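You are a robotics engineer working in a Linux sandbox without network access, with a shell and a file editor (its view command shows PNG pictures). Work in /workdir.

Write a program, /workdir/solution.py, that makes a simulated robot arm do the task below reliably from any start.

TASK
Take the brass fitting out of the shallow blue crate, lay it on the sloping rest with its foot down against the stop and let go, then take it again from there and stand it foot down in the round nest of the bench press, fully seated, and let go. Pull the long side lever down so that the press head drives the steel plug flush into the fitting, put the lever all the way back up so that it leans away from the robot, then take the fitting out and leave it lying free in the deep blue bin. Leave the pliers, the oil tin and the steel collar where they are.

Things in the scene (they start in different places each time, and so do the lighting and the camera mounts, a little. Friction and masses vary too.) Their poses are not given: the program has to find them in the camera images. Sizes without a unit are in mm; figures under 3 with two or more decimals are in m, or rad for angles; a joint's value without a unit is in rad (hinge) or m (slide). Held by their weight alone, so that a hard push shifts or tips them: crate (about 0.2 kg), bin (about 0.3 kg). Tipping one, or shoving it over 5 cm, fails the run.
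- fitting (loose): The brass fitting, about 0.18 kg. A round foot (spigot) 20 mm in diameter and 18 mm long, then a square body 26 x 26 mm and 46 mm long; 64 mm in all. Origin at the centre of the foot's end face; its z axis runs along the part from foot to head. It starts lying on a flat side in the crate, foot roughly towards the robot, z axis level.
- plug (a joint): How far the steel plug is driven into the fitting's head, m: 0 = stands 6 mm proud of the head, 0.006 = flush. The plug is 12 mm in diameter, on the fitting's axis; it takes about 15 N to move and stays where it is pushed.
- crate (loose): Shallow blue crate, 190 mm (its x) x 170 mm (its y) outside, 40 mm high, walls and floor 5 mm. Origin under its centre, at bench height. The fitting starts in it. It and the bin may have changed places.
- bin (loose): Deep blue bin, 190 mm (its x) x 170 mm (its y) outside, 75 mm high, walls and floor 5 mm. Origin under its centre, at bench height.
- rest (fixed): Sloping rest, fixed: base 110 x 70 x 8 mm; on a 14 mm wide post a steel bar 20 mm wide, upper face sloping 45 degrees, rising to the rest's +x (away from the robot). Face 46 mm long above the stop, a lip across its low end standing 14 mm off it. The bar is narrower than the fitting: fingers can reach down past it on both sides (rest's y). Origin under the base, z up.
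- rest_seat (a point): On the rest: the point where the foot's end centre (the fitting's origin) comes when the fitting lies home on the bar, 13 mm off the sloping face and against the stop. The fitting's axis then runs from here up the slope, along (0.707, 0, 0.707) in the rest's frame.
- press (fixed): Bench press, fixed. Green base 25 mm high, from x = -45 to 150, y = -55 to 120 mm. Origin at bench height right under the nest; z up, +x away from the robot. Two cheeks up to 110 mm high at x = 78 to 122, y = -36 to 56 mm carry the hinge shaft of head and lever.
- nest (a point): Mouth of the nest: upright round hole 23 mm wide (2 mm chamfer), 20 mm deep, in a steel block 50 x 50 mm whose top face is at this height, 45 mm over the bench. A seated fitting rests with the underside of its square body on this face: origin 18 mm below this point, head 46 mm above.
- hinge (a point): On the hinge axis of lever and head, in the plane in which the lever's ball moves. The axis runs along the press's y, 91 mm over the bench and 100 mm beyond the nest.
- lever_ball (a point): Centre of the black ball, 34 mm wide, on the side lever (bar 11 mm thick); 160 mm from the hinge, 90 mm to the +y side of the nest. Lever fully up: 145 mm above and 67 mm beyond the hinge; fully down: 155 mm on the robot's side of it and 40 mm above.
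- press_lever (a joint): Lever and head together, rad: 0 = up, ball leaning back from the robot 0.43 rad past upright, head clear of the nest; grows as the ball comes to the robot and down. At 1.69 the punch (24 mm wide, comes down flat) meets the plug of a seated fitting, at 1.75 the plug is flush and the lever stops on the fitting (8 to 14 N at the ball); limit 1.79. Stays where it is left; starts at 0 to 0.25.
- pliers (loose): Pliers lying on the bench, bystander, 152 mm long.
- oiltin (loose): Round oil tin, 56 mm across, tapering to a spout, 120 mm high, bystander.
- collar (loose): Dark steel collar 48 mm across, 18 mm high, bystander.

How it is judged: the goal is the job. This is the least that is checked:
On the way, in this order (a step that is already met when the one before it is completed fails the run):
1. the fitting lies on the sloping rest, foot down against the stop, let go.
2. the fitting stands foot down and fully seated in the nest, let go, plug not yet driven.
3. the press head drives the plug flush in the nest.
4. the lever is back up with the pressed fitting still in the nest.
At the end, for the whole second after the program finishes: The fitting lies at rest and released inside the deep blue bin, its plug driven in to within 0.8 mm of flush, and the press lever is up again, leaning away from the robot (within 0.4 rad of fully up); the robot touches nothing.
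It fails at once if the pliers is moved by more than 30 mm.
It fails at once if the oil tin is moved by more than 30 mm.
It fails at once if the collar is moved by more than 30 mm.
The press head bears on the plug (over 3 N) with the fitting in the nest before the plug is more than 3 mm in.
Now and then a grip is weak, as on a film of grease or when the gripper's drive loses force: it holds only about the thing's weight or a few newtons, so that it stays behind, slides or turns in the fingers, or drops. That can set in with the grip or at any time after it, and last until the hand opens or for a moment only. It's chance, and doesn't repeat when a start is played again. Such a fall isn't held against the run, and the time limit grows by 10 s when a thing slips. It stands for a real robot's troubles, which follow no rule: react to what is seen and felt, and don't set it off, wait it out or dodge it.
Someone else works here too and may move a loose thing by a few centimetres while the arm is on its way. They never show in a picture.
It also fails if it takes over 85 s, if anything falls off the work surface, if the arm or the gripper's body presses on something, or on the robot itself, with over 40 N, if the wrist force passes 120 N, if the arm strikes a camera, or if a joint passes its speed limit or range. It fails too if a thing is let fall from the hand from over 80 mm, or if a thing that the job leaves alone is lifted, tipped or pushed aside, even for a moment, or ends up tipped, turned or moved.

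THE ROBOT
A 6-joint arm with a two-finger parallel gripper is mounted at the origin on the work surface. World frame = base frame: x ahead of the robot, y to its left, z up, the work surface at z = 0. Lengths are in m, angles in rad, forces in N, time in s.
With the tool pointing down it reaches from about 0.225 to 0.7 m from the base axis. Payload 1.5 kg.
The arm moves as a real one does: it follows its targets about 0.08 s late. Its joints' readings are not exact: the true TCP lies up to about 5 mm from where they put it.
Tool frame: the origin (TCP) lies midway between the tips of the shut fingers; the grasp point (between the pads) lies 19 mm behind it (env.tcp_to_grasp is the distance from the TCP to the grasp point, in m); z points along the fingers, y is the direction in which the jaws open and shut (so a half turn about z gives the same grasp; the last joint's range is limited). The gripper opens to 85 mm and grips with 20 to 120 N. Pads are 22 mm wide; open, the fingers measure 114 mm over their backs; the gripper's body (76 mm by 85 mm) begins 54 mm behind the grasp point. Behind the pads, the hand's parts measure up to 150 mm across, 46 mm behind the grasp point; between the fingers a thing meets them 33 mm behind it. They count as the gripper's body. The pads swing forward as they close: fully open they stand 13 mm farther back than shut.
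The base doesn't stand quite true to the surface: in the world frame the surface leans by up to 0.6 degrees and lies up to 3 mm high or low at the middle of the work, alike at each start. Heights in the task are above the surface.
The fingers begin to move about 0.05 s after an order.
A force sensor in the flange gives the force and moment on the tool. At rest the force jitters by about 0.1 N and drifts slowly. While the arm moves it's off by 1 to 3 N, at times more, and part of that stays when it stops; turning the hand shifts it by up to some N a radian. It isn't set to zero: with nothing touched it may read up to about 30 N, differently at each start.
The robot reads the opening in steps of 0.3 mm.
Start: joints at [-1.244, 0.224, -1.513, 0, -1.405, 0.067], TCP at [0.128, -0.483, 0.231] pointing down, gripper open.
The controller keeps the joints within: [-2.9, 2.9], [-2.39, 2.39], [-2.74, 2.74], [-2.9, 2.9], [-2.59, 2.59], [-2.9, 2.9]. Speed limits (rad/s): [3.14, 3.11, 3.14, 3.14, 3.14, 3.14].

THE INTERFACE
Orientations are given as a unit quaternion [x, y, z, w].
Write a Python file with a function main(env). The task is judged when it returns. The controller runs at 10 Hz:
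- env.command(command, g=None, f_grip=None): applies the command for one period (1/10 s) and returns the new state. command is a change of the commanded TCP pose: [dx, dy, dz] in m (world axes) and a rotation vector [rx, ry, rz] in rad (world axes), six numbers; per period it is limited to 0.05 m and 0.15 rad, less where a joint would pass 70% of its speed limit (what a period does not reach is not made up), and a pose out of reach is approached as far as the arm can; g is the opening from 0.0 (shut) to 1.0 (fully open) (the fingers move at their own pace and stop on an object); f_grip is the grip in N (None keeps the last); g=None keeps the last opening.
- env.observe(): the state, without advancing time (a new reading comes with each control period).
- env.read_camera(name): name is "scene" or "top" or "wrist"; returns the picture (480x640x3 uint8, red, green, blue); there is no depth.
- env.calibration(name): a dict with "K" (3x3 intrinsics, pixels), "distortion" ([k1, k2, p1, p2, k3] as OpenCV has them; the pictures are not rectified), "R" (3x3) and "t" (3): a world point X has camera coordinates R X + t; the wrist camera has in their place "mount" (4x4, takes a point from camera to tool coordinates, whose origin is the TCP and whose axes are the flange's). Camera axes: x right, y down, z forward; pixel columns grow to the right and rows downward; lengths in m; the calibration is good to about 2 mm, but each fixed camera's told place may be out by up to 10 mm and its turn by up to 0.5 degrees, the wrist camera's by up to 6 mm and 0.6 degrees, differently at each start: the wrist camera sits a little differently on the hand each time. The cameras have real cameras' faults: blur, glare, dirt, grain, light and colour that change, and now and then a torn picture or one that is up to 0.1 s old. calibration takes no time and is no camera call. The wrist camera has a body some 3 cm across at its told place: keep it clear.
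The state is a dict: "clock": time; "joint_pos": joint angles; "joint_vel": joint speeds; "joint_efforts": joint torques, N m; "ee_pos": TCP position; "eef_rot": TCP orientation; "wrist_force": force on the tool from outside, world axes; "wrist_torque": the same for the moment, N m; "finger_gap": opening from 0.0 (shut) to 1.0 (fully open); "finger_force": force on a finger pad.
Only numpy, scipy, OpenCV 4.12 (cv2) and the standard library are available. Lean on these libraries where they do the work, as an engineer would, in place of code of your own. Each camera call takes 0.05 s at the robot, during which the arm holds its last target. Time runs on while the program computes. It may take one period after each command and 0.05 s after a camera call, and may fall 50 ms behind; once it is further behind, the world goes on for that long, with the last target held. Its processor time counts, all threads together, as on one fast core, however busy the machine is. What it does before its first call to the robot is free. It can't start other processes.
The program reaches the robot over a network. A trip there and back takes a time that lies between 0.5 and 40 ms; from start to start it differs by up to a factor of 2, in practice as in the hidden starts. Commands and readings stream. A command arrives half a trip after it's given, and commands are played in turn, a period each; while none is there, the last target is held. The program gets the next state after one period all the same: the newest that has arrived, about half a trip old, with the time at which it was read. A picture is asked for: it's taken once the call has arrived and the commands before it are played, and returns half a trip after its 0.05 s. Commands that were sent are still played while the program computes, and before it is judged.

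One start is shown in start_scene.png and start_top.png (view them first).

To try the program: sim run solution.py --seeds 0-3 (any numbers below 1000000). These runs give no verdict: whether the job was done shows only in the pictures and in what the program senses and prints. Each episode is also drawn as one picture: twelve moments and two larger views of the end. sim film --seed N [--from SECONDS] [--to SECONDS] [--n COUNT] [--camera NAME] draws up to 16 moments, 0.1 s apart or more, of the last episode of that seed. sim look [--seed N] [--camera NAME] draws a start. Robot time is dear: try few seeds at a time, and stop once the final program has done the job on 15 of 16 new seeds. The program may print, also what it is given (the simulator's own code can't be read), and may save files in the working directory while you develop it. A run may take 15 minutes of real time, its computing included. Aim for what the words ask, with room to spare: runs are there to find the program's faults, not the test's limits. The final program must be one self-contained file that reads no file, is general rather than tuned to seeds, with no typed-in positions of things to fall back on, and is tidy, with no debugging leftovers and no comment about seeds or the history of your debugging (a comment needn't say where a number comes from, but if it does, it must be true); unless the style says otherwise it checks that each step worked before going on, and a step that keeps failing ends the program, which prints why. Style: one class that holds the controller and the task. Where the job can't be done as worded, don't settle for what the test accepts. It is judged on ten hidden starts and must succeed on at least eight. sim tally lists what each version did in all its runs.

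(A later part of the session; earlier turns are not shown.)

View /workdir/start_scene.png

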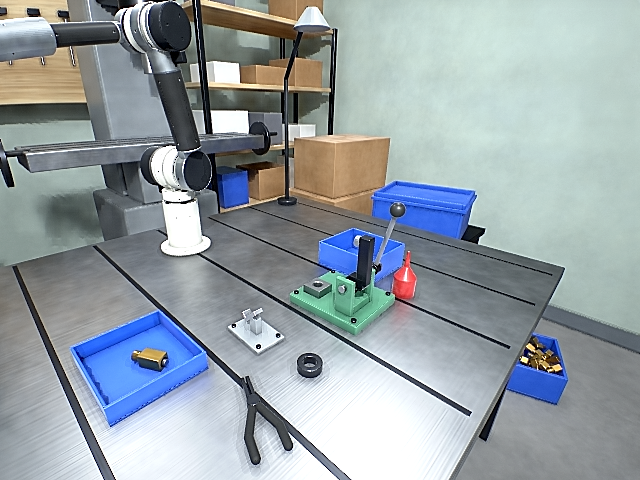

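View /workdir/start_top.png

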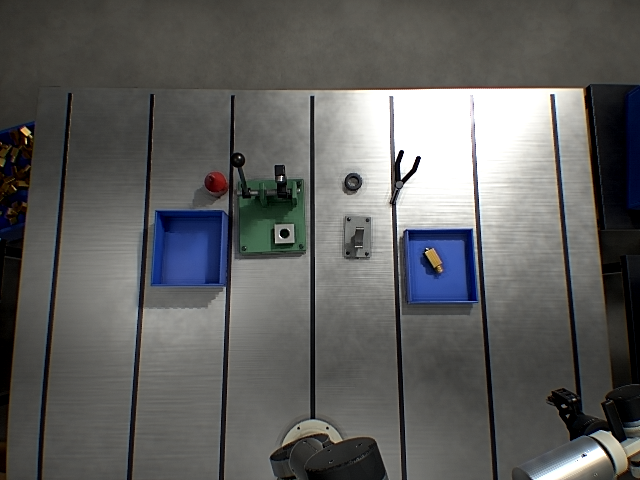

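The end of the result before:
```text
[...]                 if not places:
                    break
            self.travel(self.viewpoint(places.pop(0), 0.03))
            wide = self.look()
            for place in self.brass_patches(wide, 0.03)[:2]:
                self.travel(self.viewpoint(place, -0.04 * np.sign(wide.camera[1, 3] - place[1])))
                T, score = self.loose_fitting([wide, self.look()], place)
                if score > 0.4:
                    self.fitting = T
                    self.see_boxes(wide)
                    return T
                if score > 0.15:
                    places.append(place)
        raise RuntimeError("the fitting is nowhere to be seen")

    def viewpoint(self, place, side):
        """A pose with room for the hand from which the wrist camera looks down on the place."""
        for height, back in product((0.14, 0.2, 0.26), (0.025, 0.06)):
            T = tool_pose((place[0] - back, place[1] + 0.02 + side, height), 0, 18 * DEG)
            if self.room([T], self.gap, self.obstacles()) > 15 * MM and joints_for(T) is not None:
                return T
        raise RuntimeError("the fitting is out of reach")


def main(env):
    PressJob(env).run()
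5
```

```bash
cd /workdir && wc -l solution.py && sed -n 1,620p solution.py
```

```bash
cd /workdir && sed -n 620,1050p solution.py
```

```bash
cd /workdir && sed -n 1050,1500p solution.py
```

```text
1413 solution.py
"""Crate -> sloping rest -> press nest -> pull the lever -> bin.

Things are found by fitting edge models to the camera pictures: roughly in the top camera,
then in the wrist camera just before each contact, where the errors of the joint readings
cancel. Contacts are made under force control. Poses are 4x4 matrices in m; shapes are in mm.
"""
from itertools import product
from types import SimpleNamespace

import cv2
import numpy as np
from scipy.ndimage import uniform_filter1d
from scipy.spatial.transform import Rotation

cv2.setNumThreads(1)
MM = 1e-3
DEG = np.pi / 180
EX, EY, EZ = np.eye(3)


# ---------------------------------------------------------------- geometry

def pose(position=(0, 0, 0), rotvec=(0, 0, 0)):
    T = np.eye(4)
    T[:3, :3] = cv2.Rodrigues(np.asarray(rotvec, float))[0]
    T[:3, 3] = position
    return T


def inv(T):
    out = np.eye(4)
    out[:3, :3] = T[:3, :3].T
    out[:3, 3] = -T[:3, :3].T @ T[:3, 3]
    return out


def apply(T, points):
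    return np.asarray(points, float) @ T[:3, :3].T + T[:3, 3]


def turn(axis, angle):
    return pose(rotvec=axis * angle)


def shifted(T, offset):
    return pose(offset) @ T


def rotvec_of(R):
    return Rotation.from_matrix(R[:3, :3]).as_rotvec()


def difference(A, B):
    """Translation and rotation vector, in world axes, that take pose A to pose B."""
    return np.r_[B[:3, 3] - A[:3, 3], rotvec_of(B[:3, :3] @ A[:3, :3].T)]


def moved(T, step):
    out = pose(rotvec=step[3:]) @ T
    out[:3, 3] = T[:3, 3] + step[:3]
    return out


def heading(vector):
    return np.arctan2(vector[1], vector[0])


def wrap(angle):
    return (angle + np.pi) % (2 * np.pi) - np.pi


def level(T):
    """The pose with only its turn about the vertical."""
    return pose(T[:3, 3], EZ * heading(T[:3, 0]))


def tool_pose(position, yaw, tilt):
    """Fingers down, camera on the side of `yaw`; a positive tilt points the fingers that way."""
    return pose(position, EZ * yaw) @ turn(EY, -tilt) @ turn(EX, np.pi)


def fitting_pose(position, yaw, elevation):
    return pose(position, EZ * yaw) @ turn(EY, np.pi / 2 - elevation)


# ---------------------------------------------------------------- shapes

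def shape(*parts):
    """Join parts. A shape has edge samples (point, tangent, the two face normals that meet
    there), solid boxes (frame, half sizes) and cylinders (end, end, radius)."""
    return SimpleNamespace(edges=np.concatenate([p.edges for p in parts]),
                           boxes=[b for p in parts for b in p.boxes],
                           cylinders=[c for p in parts for c in p.cylinders])


def part(edges=(), boxes=(), cylinders=()):
    return SimpleNamespace(edges=np.reshape(edges, (-1, 4, 3)), boxes=list(boxes),
                           cylinders=list(cylinders))


def placed(T, model):
    edges = model.edges @ T[:3, :3].T
    edges[:, 0] += T[:3, 3]
    return part(edges, [(T @ frame, half) for frame, half in model.boxes],
                [(apply(T, a), apply(T, b), r) for a, b, r in model.cylinders])


def line(a, b, spacing, normals=np.zeros((2, 3))):
    a, b = np.array(a) * MM, np.array(b) * MM
    length = np.linalg.norm(b - a)
    n = max(1, round(length / (spacing * MM)))
    return part([[a + (b - a) * (i + 0.5) / n, (b - a) / length, *normals] for i in range(n)])


def box(x, y, z, spacing=None, bottom=True):
    """A solid box, with edge samples if a spacing is given."""
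    limits = np.array([x, y, z], float)
    parts = [part(boxes=[(pose(limits.mean(1) * MM), np.ptp(limits, axis=1) * MM / 2)])]
    for k, i, j in product(range(3), (0, 1), (0, 1)) if spacing else ():
        u, v = (k + 1) % 3, (k + 2) % 3
        ends = np.zeros((2, 3))
        ends[:, k], ends[:, u], ends[:, v] = limits[k], limits[u, i], limits[v, j]
        if bottom or ends[:, 2].min() > z[0]:
            parts.append(line(*ends, spacing, np.eye(3)[[u, v]] * [[2 * i - 1], [2 * j - 1]]))
    return shape(*parts)


def rim(centre, radius, n, facing=1):
    """The edge of a cylinder's level end face."""
    outward = [np.array([np.cos(a), np.sin(a), 0]) for a in np.arange(n) * 2 * np.pi / n]
    return part([[(centre + radius * o) * MM, np.cross(EZ, o), EZ * facing, o] for o in outward])


def cylinder(a, b, radius):
    return part(cylinders=[(np.array(a) * MM, np.array(b) * MM, radius * MM)])


def fitting_shape(plug):
    """The fitting as it looks (its edges are a little rounded), the plug `plug` mm proud."""
    return shape(box((-12.8, 12.8), (-12.8, 12.8), (18.2, 63.8), 3.5), box((-7, 7), (-7, 7), (0.5, 18)),
                 rim((0, 0, 0), 9.9, 16, -1), cylinder((0, 0, 1), (0, 0, 17), 9.9),
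                 rim((0, 0, 64), 9.6, 20), *([rim((0, 0, 64 + plug), 5.9, 12)] if plug else []))


def container_shape(height):
    walls = [box((-95, -90), (-85, 85), (0, height)), box((90, 95), (-85, 85), (0, height)),
             box((-95, 95), (-85, -80), (0, height)), box((-95, 95), (80, 85), (0, height)),
             box((-95, 95), (-85, 85), (0, 5))]
    return shape(part(box((-95, 95), (-85, 85), (0, height), 10).edges), *walls)


def hand_outline():
    """Outline of the open pads and of the palm in the tool frame, measured in wrist pictures
    and scaled so that seen and touched distances agree."""
    parts = []
    for s in (-1, 1):
        parts += [line((11.4, 45.2 * s, -16.8), (11.4, 49.9 * s, -16.8), 1.2),
                  line((11.4, 50.8 * s, -18.2), (11.4, 50.8 * s, -25.5), 2),
                  line((7.3, 44.2 * s, -13), (-6.2, 44.2 * s, -13), 1.5),
                  line((-11.4, 44.2 * s, -19.2), (-11.4, 44.2 * s, -48 if s < 0 else -36), 2.5),
                  line((10.8, 8.8 * s, -74.4), (10.8, 15.1 * s, -74.4), 1.5),
                  line((10.8, 6.8 * s, -74.7), (10.8, 1.6 * s, -75.9), 1.5),
                  line((10.7, 15.8 * s, -74.9), (10.5, 15.8 * s, -77), 0.6)]
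    return shape(*parts)


def pad_setback(gap):
    """How far the pads stand back from the TCP at an opening, both in mm."""
    return 13 * (gap / 85) ** 2.5


def hand_solids(gap):
    """The parts of the hand that hide things from the wrist camera, in the tool frame."""
    tip, y = -pad_setback(gap), gap / 2 + 1.5
    knuckle = pose(np.array([0, 13, -90]) * MM, -EX * np.arcsin((gap - 11) / 114))
    finger = shape(box((-12, 12), (y, y + 15), (tip - 40, tip - 1)),
                   box((-15, 15), (y + 2, y + 40), (tip - 70, tip - 36)),
                   placed(knuckle, box((-20, 20), (-3, 6), (0, 42))))
    return shape(finger, placed(turn(EZ, np.pi), finger), box((-12, 12), (-70, 70), (-110, -73)))


# The place of the seat on the rest, and the bolts, were measured in wrist pictures.
SEAT = fitting_pose(np.array([-29.2, 0, 46]) * MM, 0, 45 * DEG)
REST_BOLTS = np.array([(x, y, 11.5) for x in (-44.7, 44.7) for y in (-25, 25)])
REST = shape(box((-54.3, 54.3), (-34.2, 34.2), (0, 7.5), 7, bottom=False),
             *[rim(bolt, 5.4, 10) for bolt in REST_BOLTS], box((-9, 16), (-7, 7), (8, 42)),
             placed(SEAT, shape(box((13, 20.5), (-10, 10), (-6, 46), 4),
                                box((-1, 13), (-10, 10), (-6, 0), 4))))
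PRESS = shape(box((-45, 150), (-55, 120), (0, 25), 10, bottom=False),
              box((-25, 25), (-25, 25), (25, 45), 3, bottom=False), rim((0, 0, 45), 13.5, 20),
              box((78, 122), (-36, -24), (25, 110), 10, bottom=False),
              box((78, 122), (44, 56), (25, 110), 10, bottom=False),
              box((88, 112), (-42, 112), (79, 103)))
NEST = fitting_pose(np.array([0, 0, 27]) * MM, 0, 90 * DEG)
HINGE = np.array([100, 90, 91]) * MM
LEVER_LENGTH, LEVER_LEAN, LEVER_FLUSH, BALL_RADIUS = 160 * MM, 0.43, 1.75, 17 * MM
FITTING, FITTING_PRESSED = fitting_shape(6), fitting_shape(0)
FITTING_SOLID = shape(box((-13, 13), (-13, 13), (18, 64)), box((-9, 9), (-9, 9), (0, 18)))
FITTING_MIDDLE, FITTING_HEAD = EZ * 37 * MM, EZ * 64 * MM
CRATE, BIN = container_shape(40), container_shape(75)
TIN = shape(box((-28, 28), (-28, 28), (0, 75)), box((-10, 10), (-10, 10), (75, 120)))
BENCH = box((-1000, 1000), (-1000, 1000), (-200, 0))
HANGING = box((-10, 10), (-10, 10), (-50, 0))
HAND = hand_outline()


def lever_frame(angle):
    """Frame on the hinge, in the press's frame, whose z runs along the lever to the ball."""
    return pose(HINGE, EY * (LEVER_LEAN - angle))


def lever_solids(angle):
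    return shape(placed(lever_frame(angle), shape(box((-6, 6), (-6, 6), (0, 145)),
                                                  box((-17, 17), (-17, 17), (143, 177)))),
                 placed(pose(HINGE * [1, 0, 1], EY * (LEVER_FLUSH - np.pi / 2 - angle)),
                        box((0, 42), (-13, 13), (-12, 116))))


# ---------------------------------------------------------------- vision

def project(view, points, jacobian=False):
    """Pixels of world points; with `jacobian` also their derivatives by the points."""
    to_camera = inv(view.camera)
    local = apply(to_camera, np.reshape(points, (-1, 3)))
    local[:, 2] = np.maximum(local[:, 2], 0.01)
    local[:, :2] = np.clip(local[:, :2], -local[:, 2:], local[:, 2:])
    pixels, J = cv2.projectPoints(local, np.zeros(3), np.zeros(3), view.K, view.distortion)
    if jacobian:
        return pixels[:, 0], J[:, 3:6].reshape(-1, 2, 3) @ to_camera[:3, :3]
    return pixels[:, 0]


def sight_lines(view, pixels):
    flat = cv2.undistortPoints(np.reshape(pixels, (-1, 1, 2)).astype(float), view.K, view.distortion)
    return np.c_[flat[:, 0], np.ones(len(flat))] @ view.camera[:3, :3].T


def at_height(view, pixels, z):
    rays, eye = sight_lines(view, pixels), view.camera[:3, 3]
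    return eye + rays * (z - eye[2]) / rays[:, 2:]


def hidden(points, eye, boxes):
    """Which points have one of the boxes between them and the eye."""
    if not boxes:
        return np.zeros(len(points), bool)
    frames = np.array([frame for frame, _ in boxes])
    half = np.array([half for _, half in boxes])[:, None] - 0.3 * MM
    start = (points - frames[:, None, :3, 3]) @ frames[:, :3, :3]
    span = (eye - points) @ frames[:, :3, :3] + 1e-12
    near, far = (-half - start) / span, (half - start) / span
    enter, leave = np.minimum(near, far).max(2), np.maximum(near, far).min(2)
    return ((leave > np.maximum(enter, 0)) & (enter < 1)).any(0)


def visible_edges(view, model, T):
    """Points and tangents, in the model's frame, of the edges that the view shows."""
    back = inv(T)
    eye = apply(back, view.camera[:3, 3])
    facing = np.einsum("nij,nj->ni", model.edges[:, 2:], eye - model.edges[:, 0])
    samples = [model.edges[facing.max(1) >= 0, :2]]
    for a, b, radius in model.cylinders:
        axis = (b - a) / np.linalg.norm(b - a)
        side = np.cross(axis, eye - a)
        side *= radius / (np.linalg.norm(side) + 1e-9)
        samples.append([[p + s, axis] for p in np.linspace(a, b, 6) for s in (side, -side)])
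    samples = np.concatenate(samples)
    boxes = model.boxes + [(back @ frame, half) for frame, half in view.occluders]
    samples = samples[~hidden(samples[:, 0], eye, boxes)]
    return samples[:, 0], samples[:, 1]


def image_edges(view, T, points, tangents):
    """Pixels, unit normals in the picture, the derivative along those normals by a small move
    of the model in its own frame, and which of the samples lie in the picture."""
    if not len(points):
        return np.zeros((0, 2)), np.zeros((0, 2)), np.zeros((0, 6)), np.zeros(0, bool)
    pixels, J = project(view, apply(T, points), jacobian=True)
    J = J @ T[:3, :3]
    along = np.einsum("nij,nj->ni", J, tangents)
    size = np.linalg.norm(along, axis=1)
    normals = along[:, ::-1] * [-1, 1] / (size[:, None] + 1e-9)
    slope = np.einsum("ni,nij->nj", normals, J)
    usable = ((pixels > 3) & (pixels < np.array(view.tone.shape[1::-1]) - 4)).all(1)
    usable &= size > 0.25 * np.linalg.norm(J[:, 0], axis=1)
    return pixels, normals, np.c_[slope, np.cross(points, slope)], usable


def edge_candidates(view, pixels, normals, reach):
    """Offsets and strengths (0 to 1) of the three strongest edges along each normal."""
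    across = np.arange(-reach - 2, reach + 3)
    grid = (pixels[:, None, None] + normals[:, None, None] * across[:, None, None]
            + (normals[:, ::-1] * [1, -1])[:, None, None] * np.array([-2, 0, 2])[:, None])
    strips = cv2.remap(view.tone, grid.reshape(len(pixels), -1, 2).astype(np.float32), None,
                       cv2.INTER_LINEAR, borderMode=cv2.BORDER_REPLICATE)
    profile = strips.reshape(len(pixels), len(across), 3, -1).mean(2)
    slope = np.linalg.norm(profile[:, 2:] - profile[:, :-2], axis=2) / 2
    left, mid, right = slope[:, :-2], slope[:, 1:-1], slope[:, 2:]
    offsets = across[2:-2] + np.clip((right - left) / (2 * (2 * mid - left - right) + 1e-9), -0.5, 0.5)
    strength = np.where((mid >= left) & (mid > right), mid ** 2 / (mid ** 2 + view.grain ** 2), 0)
    strength *= np.sqrt(mid / (mid.max(1, keepdims=True) + 1e-9))
    best = np.argsort(-strength, axis=1)[:, :3]
    return np.take_along_axis(offsets, best, 1), np.take_along_axis(strength, best, 1)


def fit(views, model, start, sigma, reaches=(6, 3, 3), prior=None):
    """Refine a model's pose on the edges in the views. `sigma` (mm and degrees, in the model's
    axes) is how far it may be from `prior`. Returns the pose and the share of edges matched."""
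    T, score = start, 0.0
    prior = start if prior is None else prior
    stiffness = np.diag(1 / (np.array(sigma) * np.repeat([MM, DEG], 3)) ** 2)
    for reach in reaches:
        found = []
        for view in views:
            pixels, normals, J, usable = image_edges(view, T, *visible_edges(view, model, T))
            if usable.any():
                found.append((J[usable], *edge_candidates(view, pixels[usable], normals[usable], reach)))
        if sum(len(f[0]) for f in found) < 12:
            return start, 0.0
        J, offsets, strengths = map(np.concatenate, zip(*found))
        drift, step = difference(np.eye(4), inv(prior) @ T), np.zeros(6)
        for width in np.geomspace(0.7 * reach, max(0.9, 0.25 * reach), 6):
            weights = strengths * np.exp(-0.5 * ((offsets - (J @ step)[:, None]) / width) ** 2)
            weights *= weights.max(1, keepdims=True) / (weights.sum(1, keepdims=True) + 1e-9) / 4
            step = np.linalg.solve((J.T * weights.sum(1)) @ J + stiffness,
                                   J.T @ (weights * offsets).sum(1) - stiffness @ drift)
        T = T @ pose(step[:3], step[3:])
        score = (strengths * np.exp(-0.5 * ((offsets - (J @ step)[:, None]) / 1.2) ** 2)).max(1).mean()
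    return T, score


def edge_maps(view, shrink):
    """For eight directions of the normal, how much each pixel looks like such an edge."""
    if shrink not in view.maps:
        tone = cv2.resize(view.tone, None, fx=1 / shrink, fy=1 / shrink, interpolation=cv2.INTER_AREA)
        gx, gy = (cv2.Sobel(tone, -1, *order, scale=1 / 8) for order in ((1, 0), (0, 1)))
        xx, yy, xy = (cv2.transform(p, np.ones((1, 3))) for p in (gx * gx, gy * gy, gx * gy))
        norm = xx + yy + view.grain ** 2
        cos2, sin2 = (xx - yy) / norm, 2 * xy / norm
        maps = [np.maximum(cos2 * np.float32(np.cos(a)) + sin2 * np.float32(np.sin(a)), 0) ** 2
                for a in np.arange(8) * np.pi / 4]
        view.maps[shrink] = np.array([cv2.blur(m, (2, 2)) for m in maps])
    return view.maps[shrink]


def search(view, model, poses, reach, shrink=2, normal=EZ, allowed=None):
    """Slide the model, at each of the poses, up to `reach` pixels over the picture while it stays
    in the plane with the given normal. Returns (score, pose) for each, the best first."""
    maps = edge_maps(view, shrink)
    ru, rv = (np.broadcast_to(reach, 2) // shrink).astype(int)
    maps = np.pad(maps, ((0, 0), (rv, rv), (ru, ru)))
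    windows = np.lib.stride_tricks.sliding_window_view(maps, (2 * rv + 1, 2 * ru + 1), (1, 2))
    results, eye = [], view.camera[:3, 3]
    for T in poses:
        points, tangents = visible_edges(view, model, T)
        pixels, normals, _, usable = image_edges(view, T, points, tangents)
        if usable.sum() < 12:
            continue
        u, v = np.rint((pixels[usable] + 0.5) / shrink).astype(int).T
        bins = np.rint(heading(normals[usable].T) * 8 / np.pi).astype(int) % 8
        scores = sum(windows[k] for k in zip(bins, v, u)) / (len(u) + 15)
        centre = apply(T, points[usable].mean(0))
        origin = project(view, centre)[0]
        if allowed is not None:
            scores *= cv2.getRectSubPix(allowed, (2 * ru + 1, 2 * rv + 1), tuple(origin / shrink))
        _, top, _, at = cv2.minMaxLoc(scores)
        ray = sight_lines(view, origin + (np.array(at) - [ru, rv]) * shrink)[0]
        results.append((top, shifted(T, eye + ray * ((centre - eye) @ normal) / (ray @ normal) - centre)))
    return sorted(results, key=lambda r: -r[0]) or [(0.0, poses[0])]


def make_view(picture, calibration, camera, occluders=()):
    """A picture prepared for edge finding (`tone`) and colour tests (`colour`, white-balanced)."""
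    picture = picture.astype(np.float32)
    tone = cv2.sqrt(cv2.GaussianBlur(picture, (0, 0), 0.8) + 12)
    steps = np.linalg.norm(tone[:300:6, 2::6] - tone[:300:6, :-2:6], axis=2) / 2
    sample = picture[::8, ::8].reshape(-1, 3) + 1
    grey = sample[(sample.min(1) > 0.6 * sample.max(1)) & (sample.max(1) < 245) & (sample.min(1) > 20)]
    white = np.median(grey / grey.mean(1, keepdims=True), axis=0) if len(grey) > 100 else np.ones(3)
    return SimpleNamespace(tone=tone, grain=float(0.06 + 2.5 * np.median(steps)), maps={}, brass=None,
                           colour=cv2.transform(cv2.blur(picture, (3, 3)), np.diag(1 / white)),
                           K=calibration["K"], distortion=calibration["distortion"],
                           camera=camera, occluders=list(occluders))


def colour_mask(view, name):
    r, g, b = cv2.split(view.colour)
    if name == "brass":
        mask = (r - b > 0.3 * r + 8) & (g - b > 0.3 * (r - b) + 2) & (r > 0.97 * g)
    elif name == "red":
        mask = (r - np.maximum(g, b) > 0.2 * r + 8) & (g - b < 0.25 * (r - b))
    elif name == "green":
        mask = g - np.maximum(r, b) > 0.06 * g + 3
    else:
        mask = (b - r > 0.16 * b + 6) & (b > g)
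    return cv2.morphologyEx(mask.astype(np.uint8), cv2.MORPH_OPEN, np.ones((3, 3), np.uint8))


def blobs(view, mask, z):
    """Patches of the mask within the arm's reach, taken to lie at height z, the largest first."""
    found = []
    for contour in cv2.findContours(mask, cv2.RETR_EXTERNAL, cv2.CHAIN_APPROX_SIMPLE)[0]:
        if cv2.contourArea(contour) < 15:
            continue
        outline = at_height(view, contour, z)[:, :2].astype(np.float32)
        centre, size, angle = cv2.minAreaRect(outline)
        if centre[0] > 0 and 0.18 < np.hypot(*centre) < 0.8:
            found.append(SimpleNamespace(centre=np.r_[centre, z], size=size, angle=angle * DEG,
                                         area=cv2.contourArea(outline * 1e3), contour=contour))
    return sorted(found, key=lambda blob: -blob.area)


def turned(T, degrees, about=np.zeros(3)):
    """The pose turned about the vertical through one of its points, by each of the angles."""
    centre = apply(T, about)
    return [pose(centre, EZ * a * DEG) @ pose(-centre) @ T for a in degrees]


def locate(view, model, poses, reach, sigma, shrink=2, keep=2, **options):
    """Search, then fit the best few. Returns the best pose and its score."""
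    starts = search(view, model, poses, reach, shrink, **options)[:keep]
    return max((fit([view], model, T, sigma, (2 * shrink + 1, 3, 3)) for _, T in starts), key=lambda r: r[1])


def bolt_map(view, poses):
    """How much each pixel, taken as the rest's centre, has a dark dot at all four bolts."""
    grey = cv2.GaussianBlur(view.tone.mean(2), (0, 0), 1.1)
    xx, yy, xy = (cv2.Sobel(grey, -1, *order) for order in ((2, 0), (0, 2), (1, 1)))
    dots = cv2.dilate(np.maximum((xx + yy) / 2 - np.hypot((xx - yy) / 2, xy), 0), np.ones((3, 3)))
    dots /= dots + 2 * view.grain
    best = np.zeros_like(dots)
    for T in poses:
        offsets = np.rint(project(view, T[:3, 3]) - project(view, apply(T, REST_BOLTS * MM))).astype(int)
        best = np.maximum(best, np.prod([np.roll(dots, o, (1, 0)) for o in offsets], axis=0))
    return np.sqrt(best)


def corners(boxes):
    signs = np.array(list(product((-1, 1), repeat=3)))
    return [apply(frame, signs * half) for frame, half in boxes]


def silhouette(view, boxes):
    mask = np.zeros(view.tone.shape[:2], np.uint8)
    for points in corners(boxes):
        cv2.fillConvexPoly(mask, cv2.convexHull(np.rint(project(view, points)).astype(np.int32)), 1)
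    return mask


# ---------------------------------------------------------------- the arm and the hand

# Joint axes, and the link that follows each joint, fitted to the robot's own readings.
JOINT_AXES = np.array([EZ, EY, -EY, EZ, -EY, EZ])
LINKS = np.array([(0, 0, 261.6), (0, 0, 357.3), (0, 12.6, 0), (0, -45.9, 425.4), (0, 0, 308.4), (0, 0, 0)]) * MM
JOINT_LIMITS = np.array([2.9, 2.39, 2.74, 2.9, 2.59, 2.9]) - 0.04
PERIOD = 0.1
JOINT_SPEED, TURN_SPEED, FREE_SPEED, CARRY_SPEED = 1.8, 1.2, 0.4, 0.3
FULL_GAP, BALL_GAP, WORK_GAP = 85, 62, 52    # mm
BALL_DEPTH = 17 * MM    # of the gripped ball's centre behind the TCP
GRIP_FORCE = 70
PRESS_FORCE = 27        # at the ball: about twice the most that the plug needs
FAR = 25 * MM           # clearances are not measured beyond this
MAX_TRIES = 7


def forward(q):
    """Tool pose and Jacobian."""
    R, p, axes, origins = np.eye(3), np.zeros(3), [], []
    for angle, axis, link in zip(q, JOINT_AXES, LINKS):
        axes.append(R @ axis)
        origins.append(p)
        R = R @ cv2.Rodrigues(axis * angle)[0]
        p = p + R @ link
    T = pose(p)
    T[:3, :3] = R * [-1, -1, 1]
    return T, np.vstack([np.cross(axes, p - np.array(origins)).T, np.transpose(axes)])


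def inverse(T, q):
    """Joints near q for the pose; None if it is out of reach or near the straight wrist."""
    for _ in range(25):
        now, J = forward(q)
        error = difference(now, T)
        if np.abs(error).max() < 1e-3:
            return q if (np.abs(q) < JOINT_LIMITS).all() and q[4] < -0.12 and q[2] < -0.3 else None
        step = J.T @ np.linalg.solve(J @ J.T + 1e-4 * np.eye(6), error)
        q = q + step * min(1, 0.4 / np.abs(step).max())
    return None


def coordinates(T):
    """Position, yaw, tilt and roll of a tool pose. Straight lines in these keep the last joint
    away from its dead zone, where the camera faces the robot's base."""
    yaw, pitch, roll = Rotation.from_matrix(T[:3, :3] * [1, -1, -1]).as_euler("ZYX")
    radial = heading(T[:3, 3])
    return np.r_[T[:3, 3], radial + wrap(yaw - radial), -pitch, roll]


def from_coordinates(c):
    return tool_pose(c[:3], c[3], c[4]) @ turn(EX, c[5])


def joints_for(T):
    c = coordinates(T)
    radial = heading(c)
    return inverse(T, np.array([radial, 0.3, -1.7, 0, -1.1, radial - c[3]]))


def hand_body(gap, camera):
    """Boxes around the hand at an opening (mm) and around the wrist camera, in the tool frame."""
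    tip, y, wide = -pad_setback(gap), gap / 2, 63 + gap / 7
    side = shape(box((-11, 11), (y, y + 8), (tip - 38, tip)), box((-8, 8), (y, y + 15), (tip - 38, tip - 8)),
                 box((-19, 19), (0, y + 22), (tip - 62, tip - 38)), box((-15, 15), (0, wide), (-100, -60)))
    return shape(side, placed(turn(EZ, np.pi), side), box((-38, 38), (-43, 43), (-200, -73)),
                 placed(camera, box((-17, 17), (-17, 17), (-25, 12))))


def clearance(poses, moving, fixed):
    """Least gap between boxes carried through the poses and fixed boxes, negative if they overlap
    (by separating axes)."""
    A = (np.array(poses)[:, None] @ np.array([frame for frame, _ in moving])).reshape(-1, 4, 4)
    a = np.tile([half for _, half in moving], (len(poses), 1))
    B, b = np.array([frame for frame, _ in fixed]), np.array([half for _, half in fixed])
    local = np.einsum("ijk,jkl->ijl", A[:, None, :3, 3] - B[:, :3, 3], B[:, :3, :3])
    i, j = np.nonzero((np.abs(local) - b).max(2) < np.linalg.norm(a, axis=1)[:, None] + FAR)
    if not len(i):
        return FAR
    U, V = A[i, :3, :3].transpose(0, 2, 1), B[j, :3, :3].transpose(0, 2, 1)
    axes = np.concatenate([U, V, np.cross(U[:, :, None], V[:, None]).reshape(-1, 9, 3) + 1e-9], axis=1)
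    axes /= np.linalg.norm(axes, axis=2, keepdims=True)
    gaps = (np.abs(axes @ (A[i, :3, 3] - B[j, :3, 3])[:, :, None])
            - np.abs(axes @ A[i, :3, :3]) @ a[i, :, None] - np.abs(axes @ B[j, :3, :3]) @ b[j, :, None])
    return min(FAR, gaps.max(1).min())


def grasp_on(lean, along, depth):
    """Tool pose in the fitting's frame. With the hand upright the fitting's axis rises by `lean`
    degrees; the TCP lies `depth` mm past the point `along` mm up that axis."""
    upright = fitting_pose((0, 0, 0), 0, lean * DEG)
    return inv(upright) @ tool_pose((along * upright[:3, 2] - depth * EZ) * MM, 0, 0)


def backed(T, distance):
    """The tool pose drawn back along the fingers."""
    return T @ pose(-EZ * distance)


class PressJob:
    """The controller and the task. Each step does its part, checks it and returns the next step."""

    def __init__(self, env):
        self.env = env
        self.calibration = {name: env.calibration(name) for name in ("top", "wrist")}
        self.mount = np.array(self.calibration["wrist"]["mount"])
        self.state = env.observe()
        self.target = self.tool            # the pose last commanded
        self.gap = FULL_GAP                # the opening last commanded
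        self.force_zero = np.zeros(3)
        self.press = self.rest = self.crate = self.bin = self.tin = None
        self.fitting = None                # where the fitting was last seen or let go
        self.held = None                   # its pose in the tool frame while it is held
        self.lever = 0.125
        self.hinge_error = np.zeros(3)     # of the press's pose, as seen at the raised ball
        self.ball_give = None              # while the ball is gripped: yield in the lever's frame
        self.missed_picks = 0
        self.rested = self.pressed = False

    def run(self):
        tries, step = {}, self.survey
        try:
            while step is not None:
                name = step.__name__
                tries[name] = tries.get(name, 0) + 1
                if tries[name] > MAX_TRIES:
                    raise RuntimeError(f"step '{name}' keeps failing")
                self.say(name)
                step = step()
            self.say("done: the pressed fitting lies in the bin")
        except RuntimeError as reason:
            self.say(f"giving up: {reason}")

    def say(self, text):
        print(f"{self.state['clock']:5.1f} s  {text}")

    def retry(self, reason, step):
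        self.say(f"  {reason}")
        return step

    # ------------------------------------------------------------ sensing

    @property
    def tool(self):
        return pose(self.state["ee_pos"], Rotation.from_quat(self.state["eef_rot"]).as_rotvec())

    @property
    def force(self):
        return self.state["wrist_force"] - self.force_zero

    @property
    def opening(self):
        return self.state["finger_gap"] * FULL_GAP

    @property
    def firm(self):
        return self.state["finger_force"] > GRIP_FORCE / 3

    @property
    def dropped(self):
        return self.held is not None and self.opening < 8

    @property
    def model(self):
        return FITTING_PRESSED if self.pressed else FITTING

    def look_from_top(self):
        calibration = self.calibration["top"]
        to_camera = pose(calibration["t"], rotvec_of(np.array(calibration["R"])))
        picture = np.median([self.env.read_camera("top") for _ in range(3)], axis=0)
        return make_view(picture, calibration, inv(to_camera))
```

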